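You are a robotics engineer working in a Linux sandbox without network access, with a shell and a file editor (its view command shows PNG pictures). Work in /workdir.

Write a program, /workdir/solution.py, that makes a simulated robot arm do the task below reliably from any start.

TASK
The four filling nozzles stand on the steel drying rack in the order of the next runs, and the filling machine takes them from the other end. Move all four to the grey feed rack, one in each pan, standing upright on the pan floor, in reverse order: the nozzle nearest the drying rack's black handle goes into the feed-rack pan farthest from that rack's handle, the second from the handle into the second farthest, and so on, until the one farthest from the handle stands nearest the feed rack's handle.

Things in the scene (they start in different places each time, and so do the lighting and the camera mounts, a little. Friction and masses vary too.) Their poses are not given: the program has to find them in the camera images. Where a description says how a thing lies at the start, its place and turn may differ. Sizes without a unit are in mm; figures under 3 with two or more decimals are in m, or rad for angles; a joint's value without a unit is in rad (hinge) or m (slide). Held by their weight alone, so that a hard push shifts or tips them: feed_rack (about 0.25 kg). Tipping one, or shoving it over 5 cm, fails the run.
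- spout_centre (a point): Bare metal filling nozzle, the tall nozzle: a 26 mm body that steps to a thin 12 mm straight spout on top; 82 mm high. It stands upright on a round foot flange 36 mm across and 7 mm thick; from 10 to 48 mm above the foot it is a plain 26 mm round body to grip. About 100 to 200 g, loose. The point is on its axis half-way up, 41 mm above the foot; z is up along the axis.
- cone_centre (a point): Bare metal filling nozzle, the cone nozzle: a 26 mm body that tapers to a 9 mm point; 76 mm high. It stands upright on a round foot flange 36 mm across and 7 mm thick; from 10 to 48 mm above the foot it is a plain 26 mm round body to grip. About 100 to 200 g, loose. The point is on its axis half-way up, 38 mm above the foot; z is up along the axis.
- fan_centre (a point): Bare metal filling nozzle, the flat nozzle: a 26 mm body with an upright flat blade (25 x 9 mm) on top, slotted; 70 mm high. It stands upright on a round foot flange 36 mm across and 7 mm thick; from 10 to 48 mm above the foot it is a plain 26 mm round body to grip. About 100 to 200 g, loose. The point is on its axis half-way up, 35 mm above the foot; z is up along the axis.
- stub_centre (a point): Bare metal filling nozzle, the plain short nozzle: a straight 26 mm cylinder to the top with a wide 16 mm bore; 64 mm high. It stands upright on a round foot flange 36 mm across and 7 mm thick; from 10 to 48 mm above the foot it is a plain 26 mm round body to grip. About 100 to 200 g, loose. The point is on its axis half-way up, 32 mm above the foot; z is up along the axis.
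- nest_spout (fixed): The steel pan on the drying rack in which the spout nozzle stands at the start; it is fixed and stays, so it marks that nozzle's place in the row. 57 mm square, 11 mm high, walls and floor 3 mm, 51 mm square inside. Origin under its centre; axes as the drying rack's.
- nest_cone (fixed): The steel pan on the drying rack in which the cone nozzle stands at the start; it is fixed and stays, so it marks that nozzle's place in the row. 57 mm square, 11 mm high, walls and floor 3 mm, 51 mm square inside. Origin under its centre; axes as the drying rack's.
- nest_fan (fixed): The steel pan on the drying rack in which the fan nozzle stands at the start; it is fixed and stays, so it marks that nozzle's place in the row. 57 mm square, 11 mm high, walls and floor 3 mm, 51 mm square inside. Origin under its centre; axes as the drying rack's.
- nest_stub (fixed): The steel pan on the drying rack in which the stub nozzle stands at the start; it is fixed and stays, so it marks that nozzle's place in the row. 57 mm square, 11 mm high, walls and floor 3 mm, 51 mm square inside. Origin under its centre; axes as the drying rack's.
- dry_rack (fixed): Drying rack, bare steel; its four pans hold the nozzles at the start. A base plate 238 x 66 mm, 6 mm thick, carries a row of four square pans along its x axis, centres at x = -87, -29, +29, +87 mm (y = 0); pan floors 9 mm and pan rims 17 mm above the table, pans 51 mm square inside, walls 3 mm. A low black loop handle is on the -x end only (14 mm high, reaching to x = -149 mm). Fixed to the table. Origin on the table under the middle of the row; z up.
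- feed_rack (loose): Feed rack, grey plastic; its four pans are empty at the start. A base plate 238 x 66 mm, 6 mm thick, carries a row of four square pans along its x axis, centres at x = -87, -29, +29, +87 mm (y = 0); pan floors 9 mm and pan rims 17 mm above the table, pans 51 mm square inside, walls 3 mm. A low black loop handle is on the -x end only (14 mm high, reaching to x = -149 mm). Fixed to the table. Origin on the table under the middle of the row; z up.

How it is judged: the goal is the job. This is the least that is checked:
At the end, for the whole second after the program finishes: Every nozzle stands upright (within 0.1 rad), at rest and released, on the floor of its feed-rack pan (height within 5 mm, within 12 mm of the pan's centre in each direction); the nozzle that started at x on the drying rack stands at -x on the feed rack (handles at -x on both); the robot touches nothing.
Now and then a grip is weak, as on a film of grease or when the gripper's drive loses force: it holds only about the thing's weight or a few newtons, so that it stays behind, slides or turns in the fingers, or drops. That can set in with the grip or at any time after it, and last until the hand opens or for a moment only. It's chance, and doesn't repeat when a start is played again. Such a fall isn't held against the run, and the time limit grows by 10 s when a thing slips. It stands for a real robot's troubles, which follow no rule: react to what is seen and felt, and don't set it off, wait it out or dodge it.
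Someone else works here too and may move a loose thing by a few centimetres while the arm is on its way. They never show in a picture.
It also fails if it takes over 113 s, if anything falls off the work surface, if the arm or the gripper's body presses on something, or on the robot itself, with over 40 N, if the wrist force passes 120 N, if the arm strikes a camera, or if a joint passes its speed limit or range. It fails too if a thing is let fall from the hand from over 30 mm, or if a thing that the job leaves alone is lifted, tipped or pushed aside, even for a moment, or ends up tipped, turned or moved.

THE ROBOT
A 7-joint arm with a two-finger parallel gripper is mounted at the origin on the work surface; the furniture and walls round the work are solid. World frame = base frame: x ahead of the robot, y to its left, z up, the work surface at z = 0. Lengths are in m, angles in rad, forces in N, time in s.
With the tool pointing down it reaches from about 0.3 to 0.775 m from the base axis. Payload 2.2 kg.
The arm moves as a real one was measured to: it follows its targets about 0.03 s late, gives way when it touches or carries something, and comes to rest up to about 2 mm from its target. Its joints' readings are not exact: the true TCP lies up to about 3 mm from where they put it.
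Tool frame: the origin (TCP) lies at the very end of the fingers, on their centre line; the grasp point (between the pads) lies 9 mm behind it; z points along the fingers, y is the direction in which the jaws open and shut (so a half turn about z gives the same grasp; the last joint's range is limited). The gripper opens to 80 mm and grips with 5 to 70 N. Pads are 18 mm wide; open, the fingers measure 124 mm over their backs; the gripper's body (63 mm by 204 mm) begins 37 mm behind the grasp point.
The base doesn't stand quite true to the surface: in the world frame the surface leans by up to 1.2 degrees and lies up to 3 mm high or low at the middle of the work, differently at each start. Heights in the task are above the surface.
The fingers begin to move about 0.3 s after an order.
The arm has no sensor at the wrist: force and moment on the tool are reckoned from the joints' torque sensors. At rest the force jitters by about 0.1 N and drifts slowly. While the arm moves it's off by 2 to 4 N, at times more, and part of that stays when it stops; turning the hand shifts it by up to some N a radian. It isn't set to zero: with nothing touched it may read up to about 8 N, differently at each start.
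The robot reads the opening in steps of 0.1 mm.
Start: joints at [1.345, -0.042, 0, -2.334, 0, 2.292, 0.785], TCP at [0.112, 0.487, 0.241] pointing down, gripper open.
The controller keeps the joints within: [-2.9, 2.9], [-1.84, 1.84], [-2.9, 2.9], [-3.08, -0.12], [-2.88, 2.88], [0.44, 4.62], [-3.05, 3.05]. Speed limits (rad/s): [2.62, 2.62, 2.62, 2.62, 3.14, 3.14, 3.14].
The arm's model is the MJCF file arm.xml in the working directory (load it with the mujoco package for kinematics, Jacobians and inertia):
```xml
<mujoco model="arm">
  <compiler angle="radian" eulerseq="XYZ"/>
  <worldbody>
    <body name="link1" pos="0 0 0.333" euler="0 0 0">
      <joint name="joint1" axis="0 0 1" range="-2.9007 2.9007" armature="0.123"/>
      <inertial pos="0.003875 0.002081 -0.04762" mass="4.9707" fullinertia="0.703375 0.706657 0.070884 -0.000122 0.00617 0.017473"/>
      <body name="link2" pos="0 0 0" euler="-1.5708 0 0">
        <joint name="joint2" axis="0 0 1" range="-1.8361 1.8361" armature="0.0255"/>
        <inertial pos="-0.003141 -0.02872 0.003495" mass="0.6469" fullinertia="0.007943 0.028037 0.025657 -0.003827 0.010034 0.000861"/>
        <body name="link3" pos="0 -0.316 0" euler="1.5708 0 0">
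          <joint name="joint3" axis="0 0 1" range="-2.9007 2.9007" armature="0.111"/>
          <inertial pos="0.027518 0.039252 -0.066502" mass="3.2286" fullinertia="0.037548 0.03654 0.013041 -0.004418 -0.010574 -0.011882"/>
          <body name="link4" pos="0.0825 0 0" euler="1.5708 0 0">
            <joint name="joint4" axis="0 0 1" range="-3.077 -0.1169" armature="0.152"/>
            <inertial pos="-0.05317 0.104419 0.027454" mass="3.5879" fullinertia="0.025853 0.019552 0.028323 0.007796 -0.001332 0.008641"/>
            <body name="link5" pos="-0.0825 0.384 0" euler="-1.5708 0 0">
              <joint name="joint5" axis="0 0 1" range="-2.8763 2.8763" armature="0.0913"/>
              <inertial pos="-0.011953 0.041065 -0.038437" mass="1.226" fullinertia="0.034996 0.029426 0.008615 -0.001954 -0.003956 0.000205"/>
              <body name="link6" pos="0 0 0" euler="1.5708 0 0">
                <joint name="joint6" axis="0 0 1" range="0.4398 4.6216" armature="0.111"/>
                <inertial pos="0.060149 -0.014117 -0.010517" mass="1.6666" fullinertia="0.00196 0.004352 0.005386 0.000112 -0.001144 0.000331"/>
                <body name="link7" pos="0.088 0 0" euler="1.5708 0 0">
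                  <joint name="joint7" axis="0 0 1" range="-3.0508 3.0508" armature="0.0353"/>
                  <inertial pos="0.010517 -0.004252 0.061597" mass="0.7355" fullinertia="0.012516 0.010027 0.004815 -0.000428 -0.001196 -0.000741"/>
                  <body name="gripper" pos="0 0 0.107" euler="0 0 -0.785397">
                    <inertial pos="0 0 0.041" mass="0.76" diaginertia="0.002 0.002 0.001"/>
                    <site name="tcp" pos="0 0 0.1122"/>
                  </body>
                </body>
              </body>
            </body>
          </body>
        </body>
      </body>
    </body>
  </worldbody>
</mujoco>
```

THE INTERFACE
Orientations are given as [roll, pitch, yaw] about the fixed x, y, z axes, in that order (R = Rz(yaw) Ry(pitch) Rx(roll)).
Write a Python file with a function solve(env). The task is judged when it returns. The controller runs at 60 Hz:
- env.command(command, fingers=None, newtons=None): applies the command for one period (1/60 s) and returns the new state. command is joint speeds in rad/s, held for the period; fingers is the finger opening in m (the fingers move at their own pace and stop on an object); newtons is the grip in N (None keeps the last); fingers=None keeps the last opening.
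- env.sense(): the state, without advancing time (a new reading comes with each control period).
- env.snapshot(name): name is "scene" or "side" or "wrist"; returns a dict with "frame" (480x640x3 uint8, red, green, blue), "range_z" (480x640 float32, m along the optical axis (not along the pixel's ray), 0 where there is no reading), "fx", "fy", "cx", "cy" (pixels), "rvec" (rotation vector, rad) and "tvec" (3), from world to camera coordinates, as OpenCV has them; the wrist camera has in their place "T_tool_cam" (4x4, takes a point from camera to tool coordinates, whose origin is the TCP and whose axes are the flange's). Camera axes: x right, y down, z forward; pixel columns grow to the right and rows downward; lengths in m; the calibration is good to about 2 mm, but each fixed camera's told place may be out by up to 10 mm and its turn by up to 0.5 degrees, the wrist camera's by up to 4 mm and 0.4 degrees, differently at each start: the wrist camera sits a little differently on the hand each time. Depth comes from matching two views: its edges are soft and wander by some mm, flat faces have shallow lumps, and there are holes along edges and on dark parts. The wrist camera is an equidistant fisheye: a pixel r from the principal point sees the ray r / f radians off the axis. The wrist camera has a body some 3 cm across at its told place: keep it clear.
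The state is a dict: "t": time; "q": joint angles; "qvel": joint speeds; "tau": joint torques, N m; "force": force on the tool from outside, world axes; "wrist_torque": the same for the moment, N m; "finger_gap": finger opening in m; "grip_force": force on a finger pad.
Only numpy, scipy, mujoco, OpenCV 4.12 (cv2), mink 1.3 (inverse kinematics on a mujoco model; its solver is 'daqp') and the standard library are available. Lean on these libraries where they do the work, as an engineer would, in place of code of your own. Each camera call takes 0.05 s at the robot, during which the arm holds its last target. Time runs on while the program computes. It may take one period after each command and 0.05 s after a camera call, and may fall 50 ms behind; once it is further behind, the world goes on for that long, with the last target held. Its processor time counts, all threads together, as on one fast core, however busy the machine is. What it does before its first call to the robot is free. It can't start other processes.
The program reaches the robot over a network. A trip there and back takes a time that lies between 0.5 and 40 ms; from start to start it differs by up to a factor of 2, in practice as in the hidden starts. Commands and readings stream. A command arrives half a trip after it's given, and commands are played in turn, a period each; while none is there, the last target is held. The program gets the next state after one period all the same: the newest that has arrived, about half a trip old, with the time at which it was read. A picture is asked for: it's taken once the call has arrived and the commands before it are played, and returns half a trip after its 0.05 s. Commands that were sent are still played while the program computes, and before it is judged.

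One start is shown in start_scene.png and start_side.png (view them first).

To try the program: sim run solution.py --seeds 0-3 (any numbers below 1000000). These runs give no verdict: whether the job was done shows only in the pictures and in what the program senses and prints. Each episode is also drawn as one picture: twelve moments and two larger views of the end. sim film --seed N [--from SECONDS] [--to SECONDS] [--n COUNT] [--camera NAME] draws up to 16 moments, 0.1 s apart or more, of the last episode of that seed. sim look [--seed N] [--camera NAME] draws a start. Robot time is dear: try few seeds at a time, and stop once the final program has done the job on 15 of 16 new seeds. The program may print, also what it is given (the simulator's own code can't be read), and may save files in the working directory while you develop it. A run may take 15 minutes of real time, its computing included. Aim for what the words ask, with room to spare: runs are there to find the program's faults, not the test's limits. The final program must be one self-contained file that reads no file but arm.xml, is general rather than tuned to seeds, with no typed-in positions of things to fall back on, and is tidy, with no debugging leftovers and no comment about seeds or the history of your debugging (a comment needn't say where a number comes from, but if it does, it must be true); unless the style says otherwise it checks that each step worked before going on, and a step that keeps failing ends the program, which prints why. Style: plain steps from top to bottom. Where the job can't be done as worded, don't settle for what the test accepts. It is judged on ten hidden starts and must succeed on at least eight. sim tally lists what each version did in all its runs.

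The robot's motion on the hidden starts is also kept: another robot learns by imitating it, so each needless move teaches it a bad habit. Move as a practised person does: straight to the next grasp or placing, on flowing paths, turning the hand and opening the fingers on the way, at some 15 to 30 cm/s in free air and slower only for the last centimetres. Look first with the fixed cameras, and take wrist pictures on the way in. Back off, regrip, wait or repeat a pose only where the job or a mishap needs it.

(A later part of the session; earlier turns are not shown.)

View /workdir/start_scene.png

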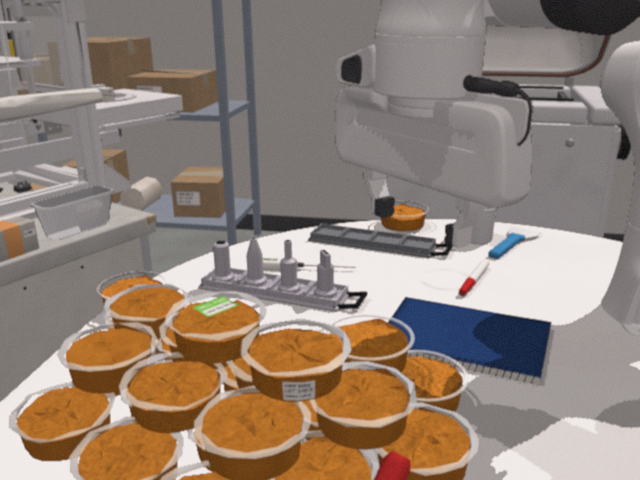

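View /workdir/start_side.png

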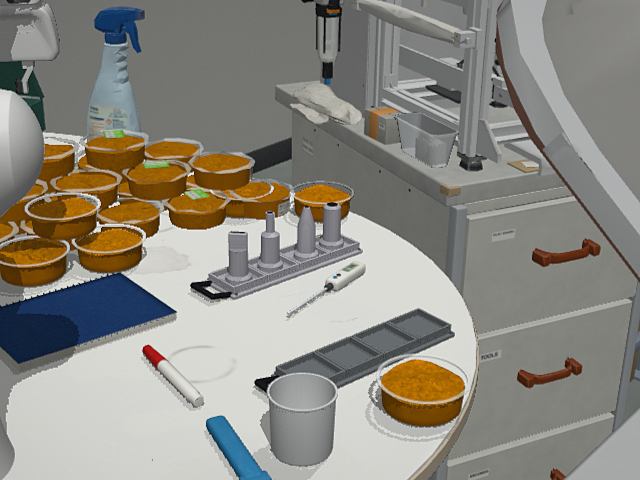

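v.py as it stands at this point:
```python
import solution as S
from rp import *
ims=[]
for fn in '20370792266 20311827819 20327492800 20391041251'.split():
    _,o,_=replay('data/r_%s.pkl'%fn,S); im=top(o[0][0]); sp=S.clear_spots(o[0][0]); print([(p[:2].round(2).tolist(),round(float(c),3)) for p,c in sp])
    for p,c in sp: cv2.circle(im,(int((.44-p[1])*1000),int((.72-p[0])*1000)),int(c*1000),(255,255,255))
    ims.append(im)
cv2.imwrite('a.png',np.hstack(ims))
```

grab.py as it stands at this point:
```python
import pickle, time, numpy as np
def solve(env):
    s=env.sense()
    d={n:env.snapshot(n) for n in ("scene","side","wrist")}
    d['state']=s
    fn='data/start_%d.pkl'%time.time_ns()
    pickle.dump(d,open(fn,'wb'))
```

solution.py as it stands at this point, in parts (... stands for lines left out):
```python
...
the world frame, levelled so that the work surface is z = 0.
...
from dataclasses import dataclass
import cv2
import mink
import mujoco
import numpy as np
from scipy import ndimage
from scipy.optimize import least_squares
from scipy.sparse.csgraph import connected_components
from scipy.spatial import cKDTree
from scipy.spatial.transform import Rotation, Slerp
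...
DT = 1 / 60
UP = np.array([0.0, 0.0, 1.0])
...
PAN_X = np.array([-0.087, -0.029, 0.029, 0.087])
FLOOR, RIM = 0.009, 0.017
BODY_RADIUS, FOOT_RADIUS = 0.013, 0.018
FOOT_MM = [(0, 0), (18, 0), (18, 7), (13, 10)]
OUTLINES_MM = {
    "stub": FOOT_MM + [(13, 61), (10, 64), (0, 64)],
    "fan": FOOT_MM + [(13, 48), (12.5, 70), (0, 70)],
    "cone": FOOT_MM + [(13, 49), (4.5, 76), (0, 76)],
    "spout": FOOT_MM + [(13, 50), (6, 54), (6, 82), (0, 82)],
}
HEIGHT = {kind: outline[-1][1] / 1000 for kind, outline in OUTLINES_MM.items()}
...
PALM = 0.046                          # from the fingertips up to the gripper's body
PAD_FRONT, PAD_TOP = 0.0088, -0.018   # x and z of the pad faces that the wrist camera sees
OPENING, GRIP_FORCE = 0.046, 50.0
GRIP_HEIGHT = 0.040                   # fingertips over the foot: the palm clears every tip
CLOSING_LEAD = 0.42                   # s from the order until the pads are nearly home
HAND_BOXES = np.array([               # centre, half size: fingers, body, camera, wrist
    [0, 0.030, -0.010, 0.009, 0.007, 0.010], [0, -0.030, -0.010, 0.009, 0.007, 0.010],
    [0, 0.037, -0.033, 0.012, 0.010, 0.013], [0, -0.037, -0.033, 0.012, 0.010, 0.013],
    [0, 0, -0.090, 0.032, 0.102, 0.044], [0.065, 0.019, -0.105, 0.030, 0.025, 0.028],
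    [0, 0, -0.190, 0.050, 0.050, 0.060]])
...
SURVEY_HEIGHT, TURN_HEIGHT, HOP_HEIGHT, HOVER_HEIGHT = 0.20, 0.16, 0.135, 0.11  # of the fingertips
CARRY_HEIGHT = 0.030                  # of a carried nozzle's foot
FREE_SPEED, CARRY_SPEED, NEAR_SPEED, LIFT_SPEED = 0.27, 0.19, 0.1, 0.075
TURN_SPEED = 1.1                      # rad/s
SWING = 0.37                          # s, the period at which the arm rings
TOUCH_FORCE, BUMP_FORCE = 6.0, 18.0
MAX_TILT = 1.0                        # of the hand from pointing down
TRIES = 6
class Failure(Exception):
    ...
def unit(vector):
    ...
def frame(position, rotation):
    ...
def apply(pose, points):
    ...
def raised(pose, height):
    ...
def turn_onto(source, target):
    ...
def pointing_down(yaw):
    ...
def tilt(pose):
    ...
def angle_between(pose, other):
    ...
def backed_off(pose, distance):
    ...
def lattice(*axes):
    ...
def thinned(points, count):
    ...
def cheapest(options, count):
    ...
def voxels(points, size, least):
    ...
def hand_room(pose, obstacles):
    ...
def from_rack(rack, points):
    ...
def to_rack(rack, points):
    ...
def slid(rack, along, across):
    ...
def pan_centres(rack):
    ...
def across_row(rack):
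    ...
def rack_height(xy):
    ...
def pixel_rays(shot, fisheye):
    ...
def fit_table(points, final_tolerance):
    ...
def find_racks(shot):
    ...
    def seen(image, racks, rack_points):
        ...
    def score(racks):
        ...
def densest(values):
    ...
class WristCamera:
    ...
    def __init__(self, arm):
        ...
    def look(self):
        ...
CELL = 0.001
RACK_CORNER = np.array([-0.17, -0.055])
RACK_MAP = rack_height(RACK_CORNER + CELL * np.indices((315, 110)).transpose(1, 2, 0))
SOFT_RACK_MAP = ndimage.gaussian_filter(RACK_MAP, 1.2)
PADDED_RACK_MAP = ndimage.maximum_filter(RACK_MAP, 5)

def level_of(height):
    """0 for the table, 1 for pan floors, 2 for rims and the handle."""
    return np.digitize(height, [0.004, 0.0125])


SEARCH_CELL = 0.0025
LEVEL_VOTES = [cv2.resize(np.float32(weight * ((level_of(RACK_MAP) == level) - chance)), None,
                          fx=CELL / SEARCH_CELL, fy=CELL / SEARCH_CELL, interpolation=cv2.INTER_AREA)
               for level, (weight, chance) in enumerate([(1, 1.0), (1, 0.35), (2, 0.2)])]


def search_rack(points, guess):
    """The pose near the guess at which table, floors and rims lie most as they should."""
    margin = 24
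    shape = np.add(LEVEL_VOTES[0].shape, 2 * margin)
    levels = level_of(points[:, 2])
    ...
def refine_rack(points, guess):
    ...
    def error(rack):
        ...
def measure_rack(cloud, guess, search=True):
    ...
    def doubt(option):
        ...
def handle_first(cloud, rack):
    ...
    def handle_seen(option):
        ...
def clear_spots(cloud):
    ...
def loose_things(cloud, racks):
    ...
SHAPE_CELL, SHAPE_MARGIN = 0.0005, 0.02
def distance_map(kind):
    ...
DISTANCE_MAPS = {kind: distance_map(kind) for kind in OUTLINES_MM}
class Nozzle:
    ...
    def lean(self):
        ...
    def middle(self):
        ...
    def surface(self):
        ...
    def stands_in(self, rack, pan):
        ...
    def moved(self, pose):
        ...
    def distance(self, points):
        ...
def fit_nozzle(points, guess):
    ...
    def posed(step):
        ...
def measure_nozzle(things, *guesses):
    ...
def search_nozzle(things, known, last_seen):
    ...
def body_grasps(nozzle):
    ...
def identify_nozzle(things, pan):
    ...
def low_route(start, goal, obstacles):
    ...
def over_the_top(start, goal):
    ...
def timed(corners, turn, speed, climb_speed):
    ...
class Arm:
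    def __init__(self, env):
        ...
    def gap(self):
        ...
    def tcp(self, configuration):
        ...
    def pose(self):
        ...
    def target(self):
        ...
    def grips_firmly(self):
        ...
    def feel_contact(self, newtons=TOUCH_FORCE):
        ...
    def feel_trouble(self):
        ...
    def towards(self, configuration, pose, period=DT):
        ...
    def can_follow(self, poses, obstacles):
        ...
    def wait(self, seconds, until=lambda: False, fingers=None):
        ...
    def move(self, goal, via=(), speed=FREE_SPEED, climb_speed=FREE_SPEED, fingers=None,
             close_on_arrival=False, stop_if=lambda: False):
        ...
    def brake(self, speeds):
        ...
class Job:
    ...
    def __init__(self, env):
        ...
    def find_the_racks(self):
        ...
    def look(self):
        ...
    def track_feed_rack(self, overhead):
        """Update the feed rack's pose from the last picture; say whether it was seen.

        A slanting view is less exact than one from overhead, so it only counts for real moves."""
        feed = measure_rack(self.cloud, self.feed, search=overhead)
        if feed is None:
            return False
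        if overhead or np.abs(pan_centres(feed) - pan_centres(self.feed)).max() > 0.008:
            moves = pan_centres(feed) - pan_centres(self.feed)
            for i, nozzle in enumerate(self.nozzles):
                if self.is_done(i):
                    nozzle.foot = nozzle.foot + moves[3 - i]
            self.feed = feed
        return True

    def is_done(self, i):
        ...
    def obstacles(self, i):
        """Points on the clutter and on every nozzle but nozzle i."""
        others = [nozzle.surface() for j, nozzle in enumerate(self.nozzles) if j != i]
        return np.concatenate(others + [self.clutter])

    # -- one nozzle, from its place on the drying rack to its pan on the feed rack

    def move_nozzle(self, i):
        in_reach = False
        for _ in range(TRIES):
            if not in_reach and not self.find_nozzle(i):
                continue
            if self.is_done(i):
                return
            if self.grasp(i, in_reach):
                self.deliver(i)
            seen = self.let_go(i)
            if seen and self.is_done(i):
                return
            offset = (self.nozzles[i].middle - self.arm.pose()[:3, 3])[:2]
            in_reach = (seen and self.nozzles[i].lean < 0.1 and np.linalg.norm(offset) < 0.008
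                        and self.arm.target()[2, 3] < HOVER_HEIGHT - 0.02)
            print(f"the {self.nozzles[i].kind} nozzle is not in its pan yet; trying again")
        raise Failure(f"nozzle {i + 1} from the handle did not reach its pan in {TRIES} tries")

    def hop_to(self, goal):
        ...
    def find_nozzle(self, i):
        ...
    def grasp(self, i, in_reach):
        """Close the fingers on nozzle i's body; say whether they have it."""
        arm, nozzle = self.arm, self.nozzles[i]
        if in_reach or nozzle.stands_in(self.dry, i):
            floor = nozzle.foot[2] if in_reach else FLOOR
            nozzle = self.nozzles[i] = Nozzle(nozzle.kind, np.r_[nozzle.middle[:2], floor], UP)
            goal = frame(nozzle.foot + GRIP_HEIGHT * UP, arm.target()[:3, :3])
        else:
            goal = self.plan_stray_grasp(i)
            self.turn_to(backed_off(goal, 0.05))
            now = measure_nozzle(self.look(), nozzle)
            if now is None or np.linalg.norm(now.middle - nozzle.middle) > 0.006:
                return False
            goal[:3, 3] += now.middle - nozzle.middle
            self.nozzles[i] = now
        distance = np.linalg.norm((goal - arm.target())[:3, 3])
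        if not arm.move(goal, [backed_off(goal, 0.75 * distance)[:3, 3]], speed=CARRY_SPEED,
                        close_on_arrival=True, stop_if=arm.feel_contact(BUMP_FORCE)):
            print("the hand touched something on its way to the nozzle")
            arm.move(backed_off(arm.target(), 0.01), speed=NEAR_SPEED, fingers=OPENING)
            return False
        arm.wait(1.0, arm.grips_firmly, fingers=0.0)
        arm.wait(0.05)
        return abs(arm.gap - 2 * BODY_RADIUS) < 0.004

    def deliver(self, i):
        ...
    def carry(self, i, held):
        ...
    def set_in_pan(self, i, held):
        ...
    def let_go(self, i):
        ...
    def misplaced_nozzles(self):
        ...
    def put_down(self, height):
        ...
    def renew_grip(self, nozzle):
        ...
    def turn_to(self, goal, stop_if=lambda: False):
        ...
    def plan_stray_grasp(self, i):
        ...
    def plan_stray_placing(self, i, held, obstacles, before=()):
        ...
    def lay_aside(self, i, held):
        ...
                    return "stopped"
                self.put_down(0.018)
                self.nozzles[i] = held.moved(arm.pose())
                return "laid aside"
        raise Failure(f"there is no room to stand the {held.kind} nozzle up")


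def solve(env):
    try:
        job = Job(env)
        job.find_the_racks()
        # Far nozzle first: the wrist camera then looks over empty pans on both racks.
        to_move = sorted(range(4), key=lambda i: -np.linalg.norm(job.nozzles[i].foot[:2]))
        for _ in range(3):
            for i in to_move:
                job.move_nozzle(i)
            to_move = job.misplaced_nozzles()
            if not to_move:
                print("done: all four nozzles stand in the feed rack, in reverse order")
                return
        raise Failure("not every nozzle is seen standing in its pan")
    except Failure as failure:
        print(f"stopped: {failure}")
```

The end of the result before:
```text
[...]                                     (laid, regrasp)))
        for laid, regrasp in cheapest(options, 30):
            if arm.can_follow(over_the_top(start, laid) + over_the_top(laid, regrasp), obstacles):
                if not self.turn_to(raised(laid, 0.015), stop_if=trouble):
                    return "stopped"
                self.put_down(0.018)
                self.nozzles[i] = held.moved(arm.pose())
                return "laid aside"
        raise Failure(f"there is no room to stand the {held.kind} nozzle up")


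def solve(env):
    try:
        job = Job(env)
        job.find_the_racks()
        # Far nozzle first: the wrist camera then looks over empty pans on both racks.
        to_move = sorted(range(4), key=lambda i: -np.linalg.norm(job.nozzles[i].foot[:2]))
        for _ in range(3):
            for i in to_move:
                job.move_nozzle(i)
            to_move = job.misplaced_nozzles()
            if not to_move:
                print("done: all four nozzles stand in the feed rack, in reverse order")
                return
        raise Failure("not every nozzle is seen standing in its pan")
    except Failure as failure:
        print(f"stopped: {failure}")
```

```bash
cd /workdir; python - <<'E'
s=open('solution.py').read()
def rep(a,b):
    global s
    assert s.count(a)==1,(a,s.count(a)); s=s.replace(a,b)
rep('''        arm.wait(1.0, arm.grips_firmly, fingers=0.0)
        arm.wait(0.05)
        return abs(arm.gap - 2 * BODY_RADIUS) < 0.004
''','''        arm.wait(0.8, lambda: arm.gap < 2 * BODY_RADIUS or arm.grips_firmly(), fingers=0.0)
        arm.wait(0.07)
        return arm.grips_firmly() and abs(arm.gap - 2 * BODY_RADIUS) < 0.004
''')
rep("say whether they have it.","say whether they have it firmly.")
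rep('''LEVEL_VOTES = [cv2.resize(np.float32(weight * ((level_of(RACK_MAP) == level) - chance)), None,
                          fx=CELL / SEARCH_CELL, fy=CELL / SEARCH_CELL, interpolation=cv2.INTER_AREA)
               for level, (weight, chance) in enumerate([(1, 1.0), (1, 0.35), (2, 0.2)])]
''','''LEVEL_VOTES = [       # for each level, what a point at that level says for a place on the rack
    cv2.resize(np.float32(weight * ((level_of(RACK_MAP) == level) - chance)), None,
               fx=CELL / SEARCH_CELL, fy=CELL / SEARCH_CELL, interpolation=cv2.INTER_AREA)
    for level, (weight, chance) in enumerate([(1, 1.0), (1, 0.35), (2, 0.2)])]
''')
rep('''        if overhead or np.abs(pan_centres(feed) - pan_centres(self.feed)).max() > 0.008:
            moves = pan_centres(feed) - pan_centres(self.feed)
''','''        moves = pan_centres(feed) - pan_centres(self.feed)
        if overhead or np.abs(moves).max() > 0.008:
''')
rep('''    def move_nozzle(self, i):
        in_reach = False
''','''    def move_nozzle(self, i):
        in_reach = False          # left standing between the open fingers by the last try
''')
rep("def solve(env):\n","def solve(env):\n    \"\"\"Find the racks, move the nozzles one by one, and check the row while withdrawing.\"\"\"\n")
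open('solution.py','w').write(s)
E
cat > v.py <<'E'
import solution as S,glob,pickle,numpy as np,cv2
out=[]
for fn in sorted(glob.glob('data/r_19[6-9]*.pkl')+glob.glob('data/r_20[1-3]*.pkl')):
    log,sh=pickle.load(open(fn,'rb')); s=[x[1] for x in sh if x[0]=='side'][0]; dry,feed=S.find_racks(s)
    T=np.linalg.inv(S.frame(s['tvec'],cv2.Rodrigues(s['rvec'])[0])); d=s['range_z']; P=S.apply(T,S.pixel_rays(s,False)[d>0]*d[d>0,None])
    P=P[(P[:,2]>.025)&(P[:,2]<.17)&(np.hypot(P[:,0],P[:,1])<.8)&(np.hypot(P[:,0],P[:,1])>.25)]; P=S.voxels(P,.008,12); P=P[(abs(S.to_rack(dry,P))>[.16,.07]).any(1)]
    a=S.Arm(type('E',(),{'sense':lambda s:log[0][0]})()); m=[]
    for st,_ in log[60::10]:
        a.state=st; q=S.apply(np.linalg.inv(a.pose()),P); m.append((abs(q-S.HAND_BOXES[4,:3])-S.HAND_BOXES[4,3:]).max(1).min())
    out.append(round(min(m)*1e3))
print('palm clearance mm',out)
E
python v.py; sim run solution.py --seeds 100-107 | sed 's/peaks (.*limit)//'
```

```text
seed 100: ran (28.5 s, 0.41 s of it while the program computed)
  : {'wrist_N': 11.18, 'joint_speed': 0.32}
  printed:
    done: all four nozzles stand in the feed rack, in reverse order
seed 101: ran (25.98 s, 1.04 s of it while the program computed)
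  : {'wrist_N': 11.78, 'joint_speed': 0.34}
  printed:
    done: all four nozzles stand in the feed rack, in reverse order
seed 102: ran (29.72 s, 0.66 s of it while the program computed)
  : {'wrist_N': 11.63, 'joint_speed': 0.33}; upsets: ['feed_rack was moved 26 mm at 2.2 s']
  printed:
    the grip went weak at lift-off
    the stub nozzle is not in its pan yet; trying again
    the grip went weak at lift-off
    the stub nozzle is not in its pan yet; trying again
    done: all four nozzles stand in the feed rack, in reverse order
seed 103: ran (27.4 s, 0.95 s of it while the program computed)
  : {'wrist_N': 12.51, 'joint_speed': 0.32}; upsets: ['feed_rack was moved 18 mm at 1.9 s']
  printed:
    done: all four nozzles stand in the feed rack, in reverse order
seed 104: ran (26.92 s, 0.57 s of it while the program computed)
  : {'wrist_N': 15.7, 'joint_speed': 0.37}
  printed:
    done: all four nozzles stand in the feed rack, in reverse order
seed 105: ran (29.91 s, 0.8 s of it while the program computed)
  : {'wrist_N': 13.31, 'joint_speed': 0.32}; upsets: ['feed_rack was moved 29 mm at 2.4 s']
  printed:
    the grip went weak at lift-off
    the cone nozzle is not in its pan yet; trying again
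    the grip went weak at lift-off
    the spout nozzle is not in its pan yet; trying again
    done: all four nozzles stand in the feed rack, in reverse order
seed 106: ran (9.17 s, 0.58 s of it while the program computed)
  : {'wrist_N': 54.08, 'joint_speed': 0.39}
  printed:
    stopped: there is no room to stand the fan nozzle up
seed 107: ran (26.79 s, 0.57 s of it while the program computed)
  : {'wrist_N': 13.78, 'joint_speed': 0.32}
  printed:
    done: all four nozzles stand in the feed rack, in reverse order
seed 100 drawn, picture: /workdir/pics/film_71_100.png
seed 101 drawn, picture: /workdir/pics/film_71_101.png
seed 102 drawn, picture: /workdir/pics/film_71_102.png
seed 103 drawn, picture: /workdir/pics/film_71_103.png
seed 104 drawn, picture: /workdir/pics/film_71_104.png
seed 105 drawn, picture: /workdir/pics/film_71_105.png
seed 106 drawn, picture: /workdir/pics/film_71_106.png
seed 107 drawn, picture: /workdir/pics/film_71_107.png
8 run
Traceback (most recent call last):
  File "/workdir/v.py", line 4, in <module>
    log,sh=pickle.load(open(fn,'rb')); s=[x[1] for x in sh if x[0]=='side'][0]; dry,feed=S.find_racks(s)
                                                                                ^^^^^^^^
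TypeError: cannot unpack non-iterable NoneType object
```

```bash
cd /workdir; sim film --seed 106 --from 4.3 --to 8.5 --n 16 --camera wrist; cp pics/$(ls -t pics | head -1) b.png; cat > v4.py <<'E'
import solution as S,glob,pickle,numpy as np,cv2
ims=[];n=0
for fn in sorted(glob.glob('data/r_*.pkl')):
    log,sh=pickle.load(open(fn,'rb')); s=[x[1] for x in sh if x[0]=='side'][0]; n+=1
    if S.find_racks(s) is None: print(fn); ims.append(s['frame'][...,::-1])
print(n); cv2.imwrite('a.png',np.hstack(ims))
E
python v4.py; sed -i "s/dry,feed=S.find_racks(s)/dry,feed=S.find_racks(s) or S.find_racks([x[1] for x in sh if x[0]=='scene'][0])/" v.py; python v.py
```

View /workdir/b.png

View /workdir/pics/film_71_106.png

View /workdir/a.png

```text
picture: /workdir/pics/part_1_106.png
data/r_19674111624.pkl
38
palm clearance mm [62, 37, 45, 68, 106, 37, 48, 69, 57, 29, 63, 61, 53, 28, 63, 64, 61, 60, 53, 27, 61]
```

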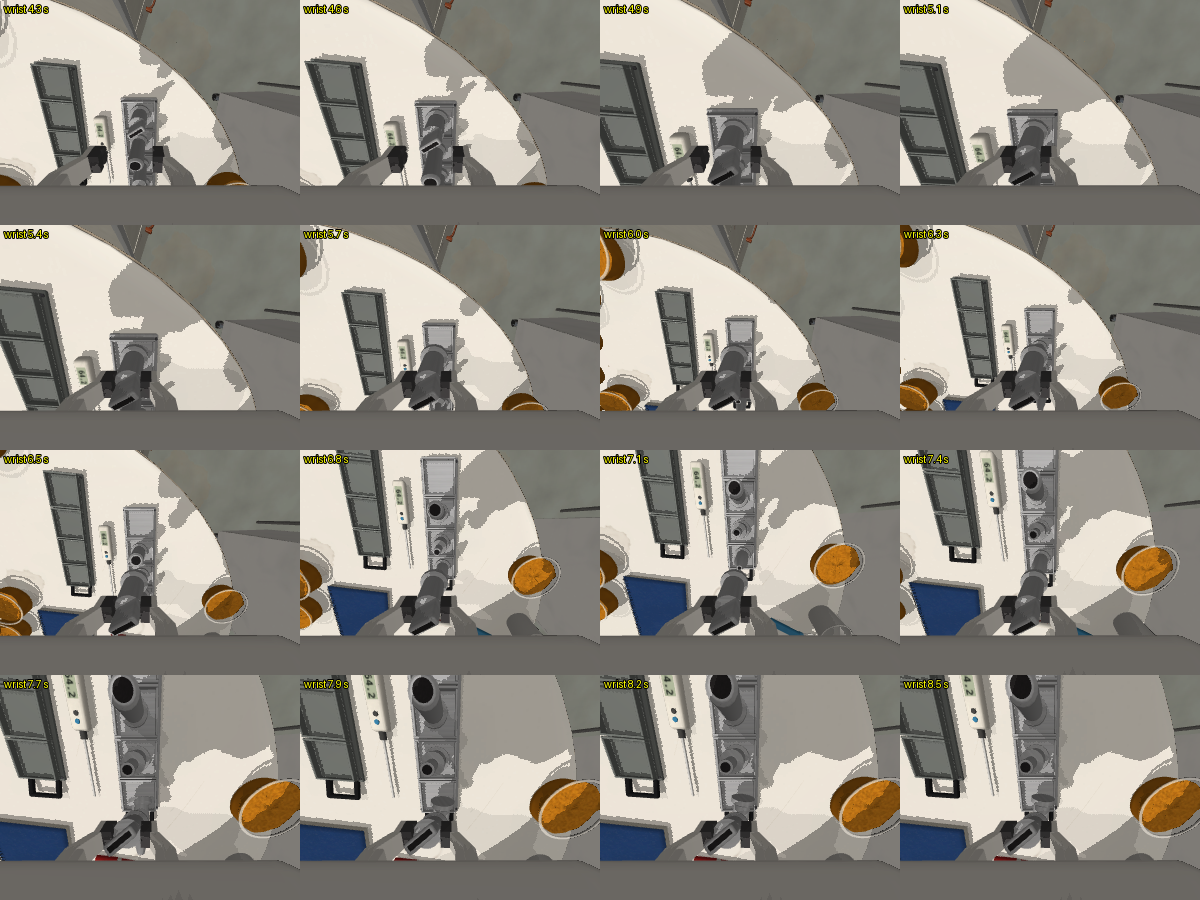

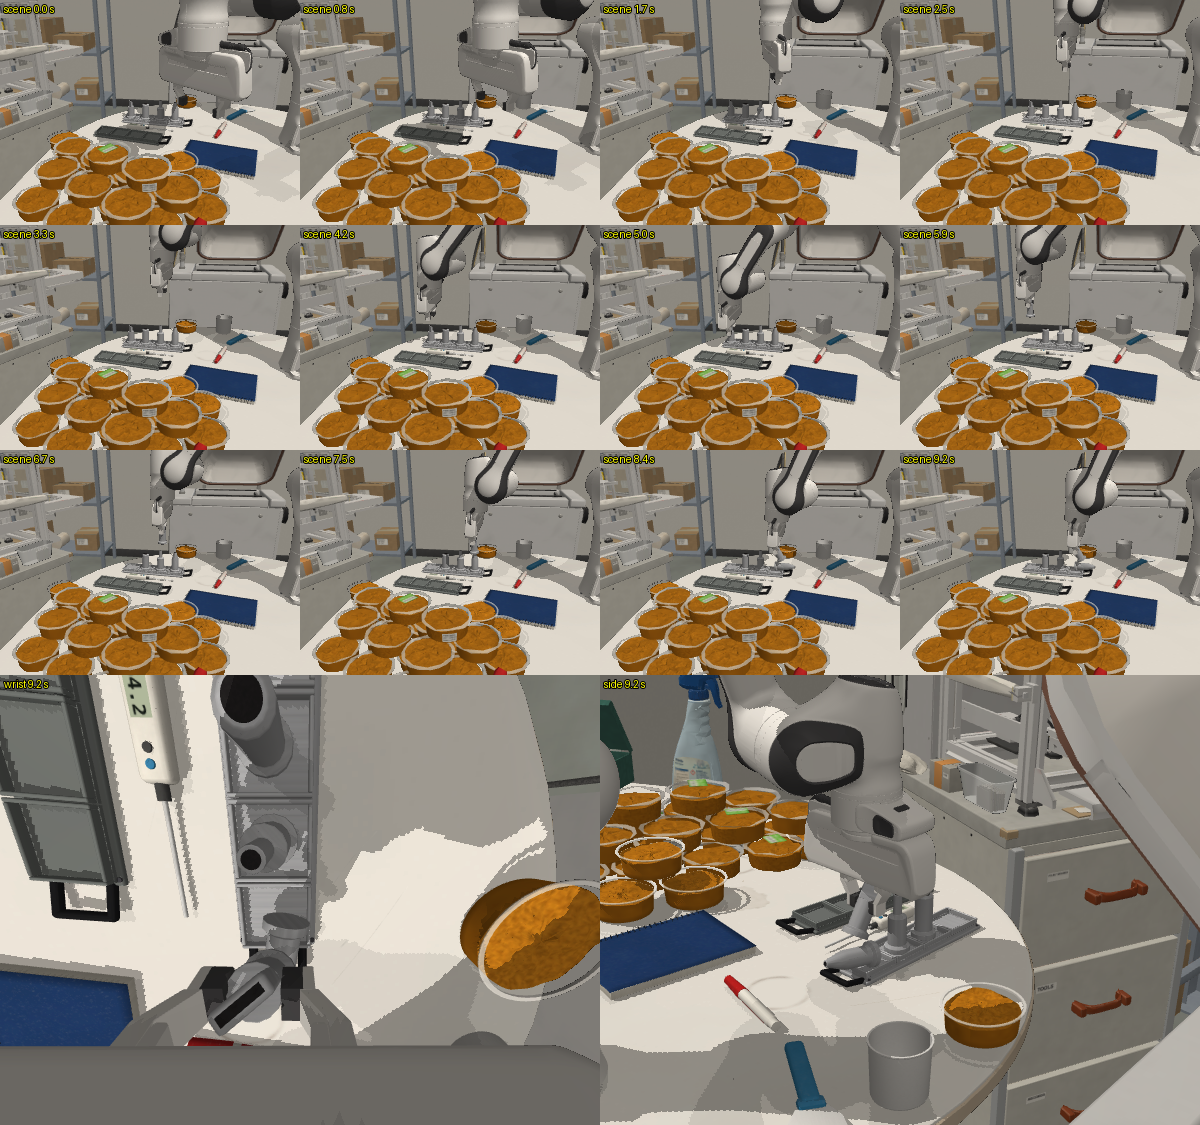

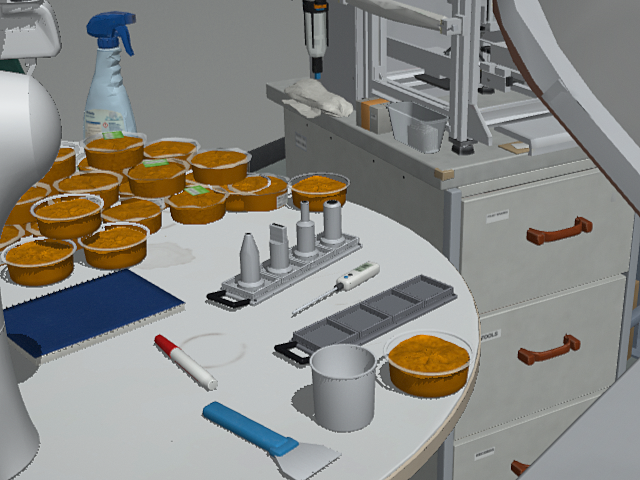

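```bash
cd /workdir; sim run grab.py --seeds 106,200-223 | grep -c ': ran'; cat > t3.py <<'E'
import solution as S,glob,pickle,numpy as np,cv2,time,os,sys
if not os.path.exists('fixed.pkl'):
    D=[]
    for f in sorted(glob.glob('data/start_*.pkl')+glob.glob('data/w_*.pkl')): d=pickle.load(open(f,'rb')); D.append((d['side'],d['scene']))
    seen=set()
    for f in sorted(glob.glob('data/r_*.pkl')):
        s=[x[1] for x in pickle.load(open(f,'rb'))[1] if x[0]=='side'][0]; D.append((s,None))
    U={tuple(s['tvec'].round(4)):(s,c) for s,c in D[::-1]}
    pickle.dump(list(U.values()),open('fixed.pkl','wb'))
D=pickle.load(open('fixed.pkl','rb')); bad=[]; T=[]
def ok(r): return r is not None and all(.15<x[2]%6.283<.75 and .41<x[0]<.56 for x in r) and np.linalg.norm((r[0]-r[1])[:2])>.08 and True
for c,name in enumerate(('side','scene')):
  n=0
  for k,d in enumerate(D):
    if d[c] is None: continue
    n+=1; t=time.time(); r=S.find_racks(d[c]); T.append(time.time()-t)
    if not ok(r): print(name,k,None if r is None else np.round(r,2).tolist()); bad.append(d[c]['frame'][...,::-1])
  print(name,n,'time',np.percentile(T,[50,90,100]).round(2))
if bad: cv2.imwrite('a.png',np.hstack(bad[:3]))
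E
OMP_NUM_THREADS=1 python t3.py
```

View /workdir/a.png

```text
25
side 19 None
side 45 None
side 50 None
side 52 [[0.46, 0.32, 0.46], [0.41, 0.38, 1.03]]
side 56 [[0.5, 0.14, 0.4], [0.51, 0.07, 6.09]]
side 71 time [0.06 0.08 0.23]
scene 31 [[0.48, 0.24, 0.42], [0.59, 0.22, 2.05]]
scene 33 None
scene 36 None
scene 48 None
scene 58 None
scene 46 time [0.06 0.08 0.23]
```

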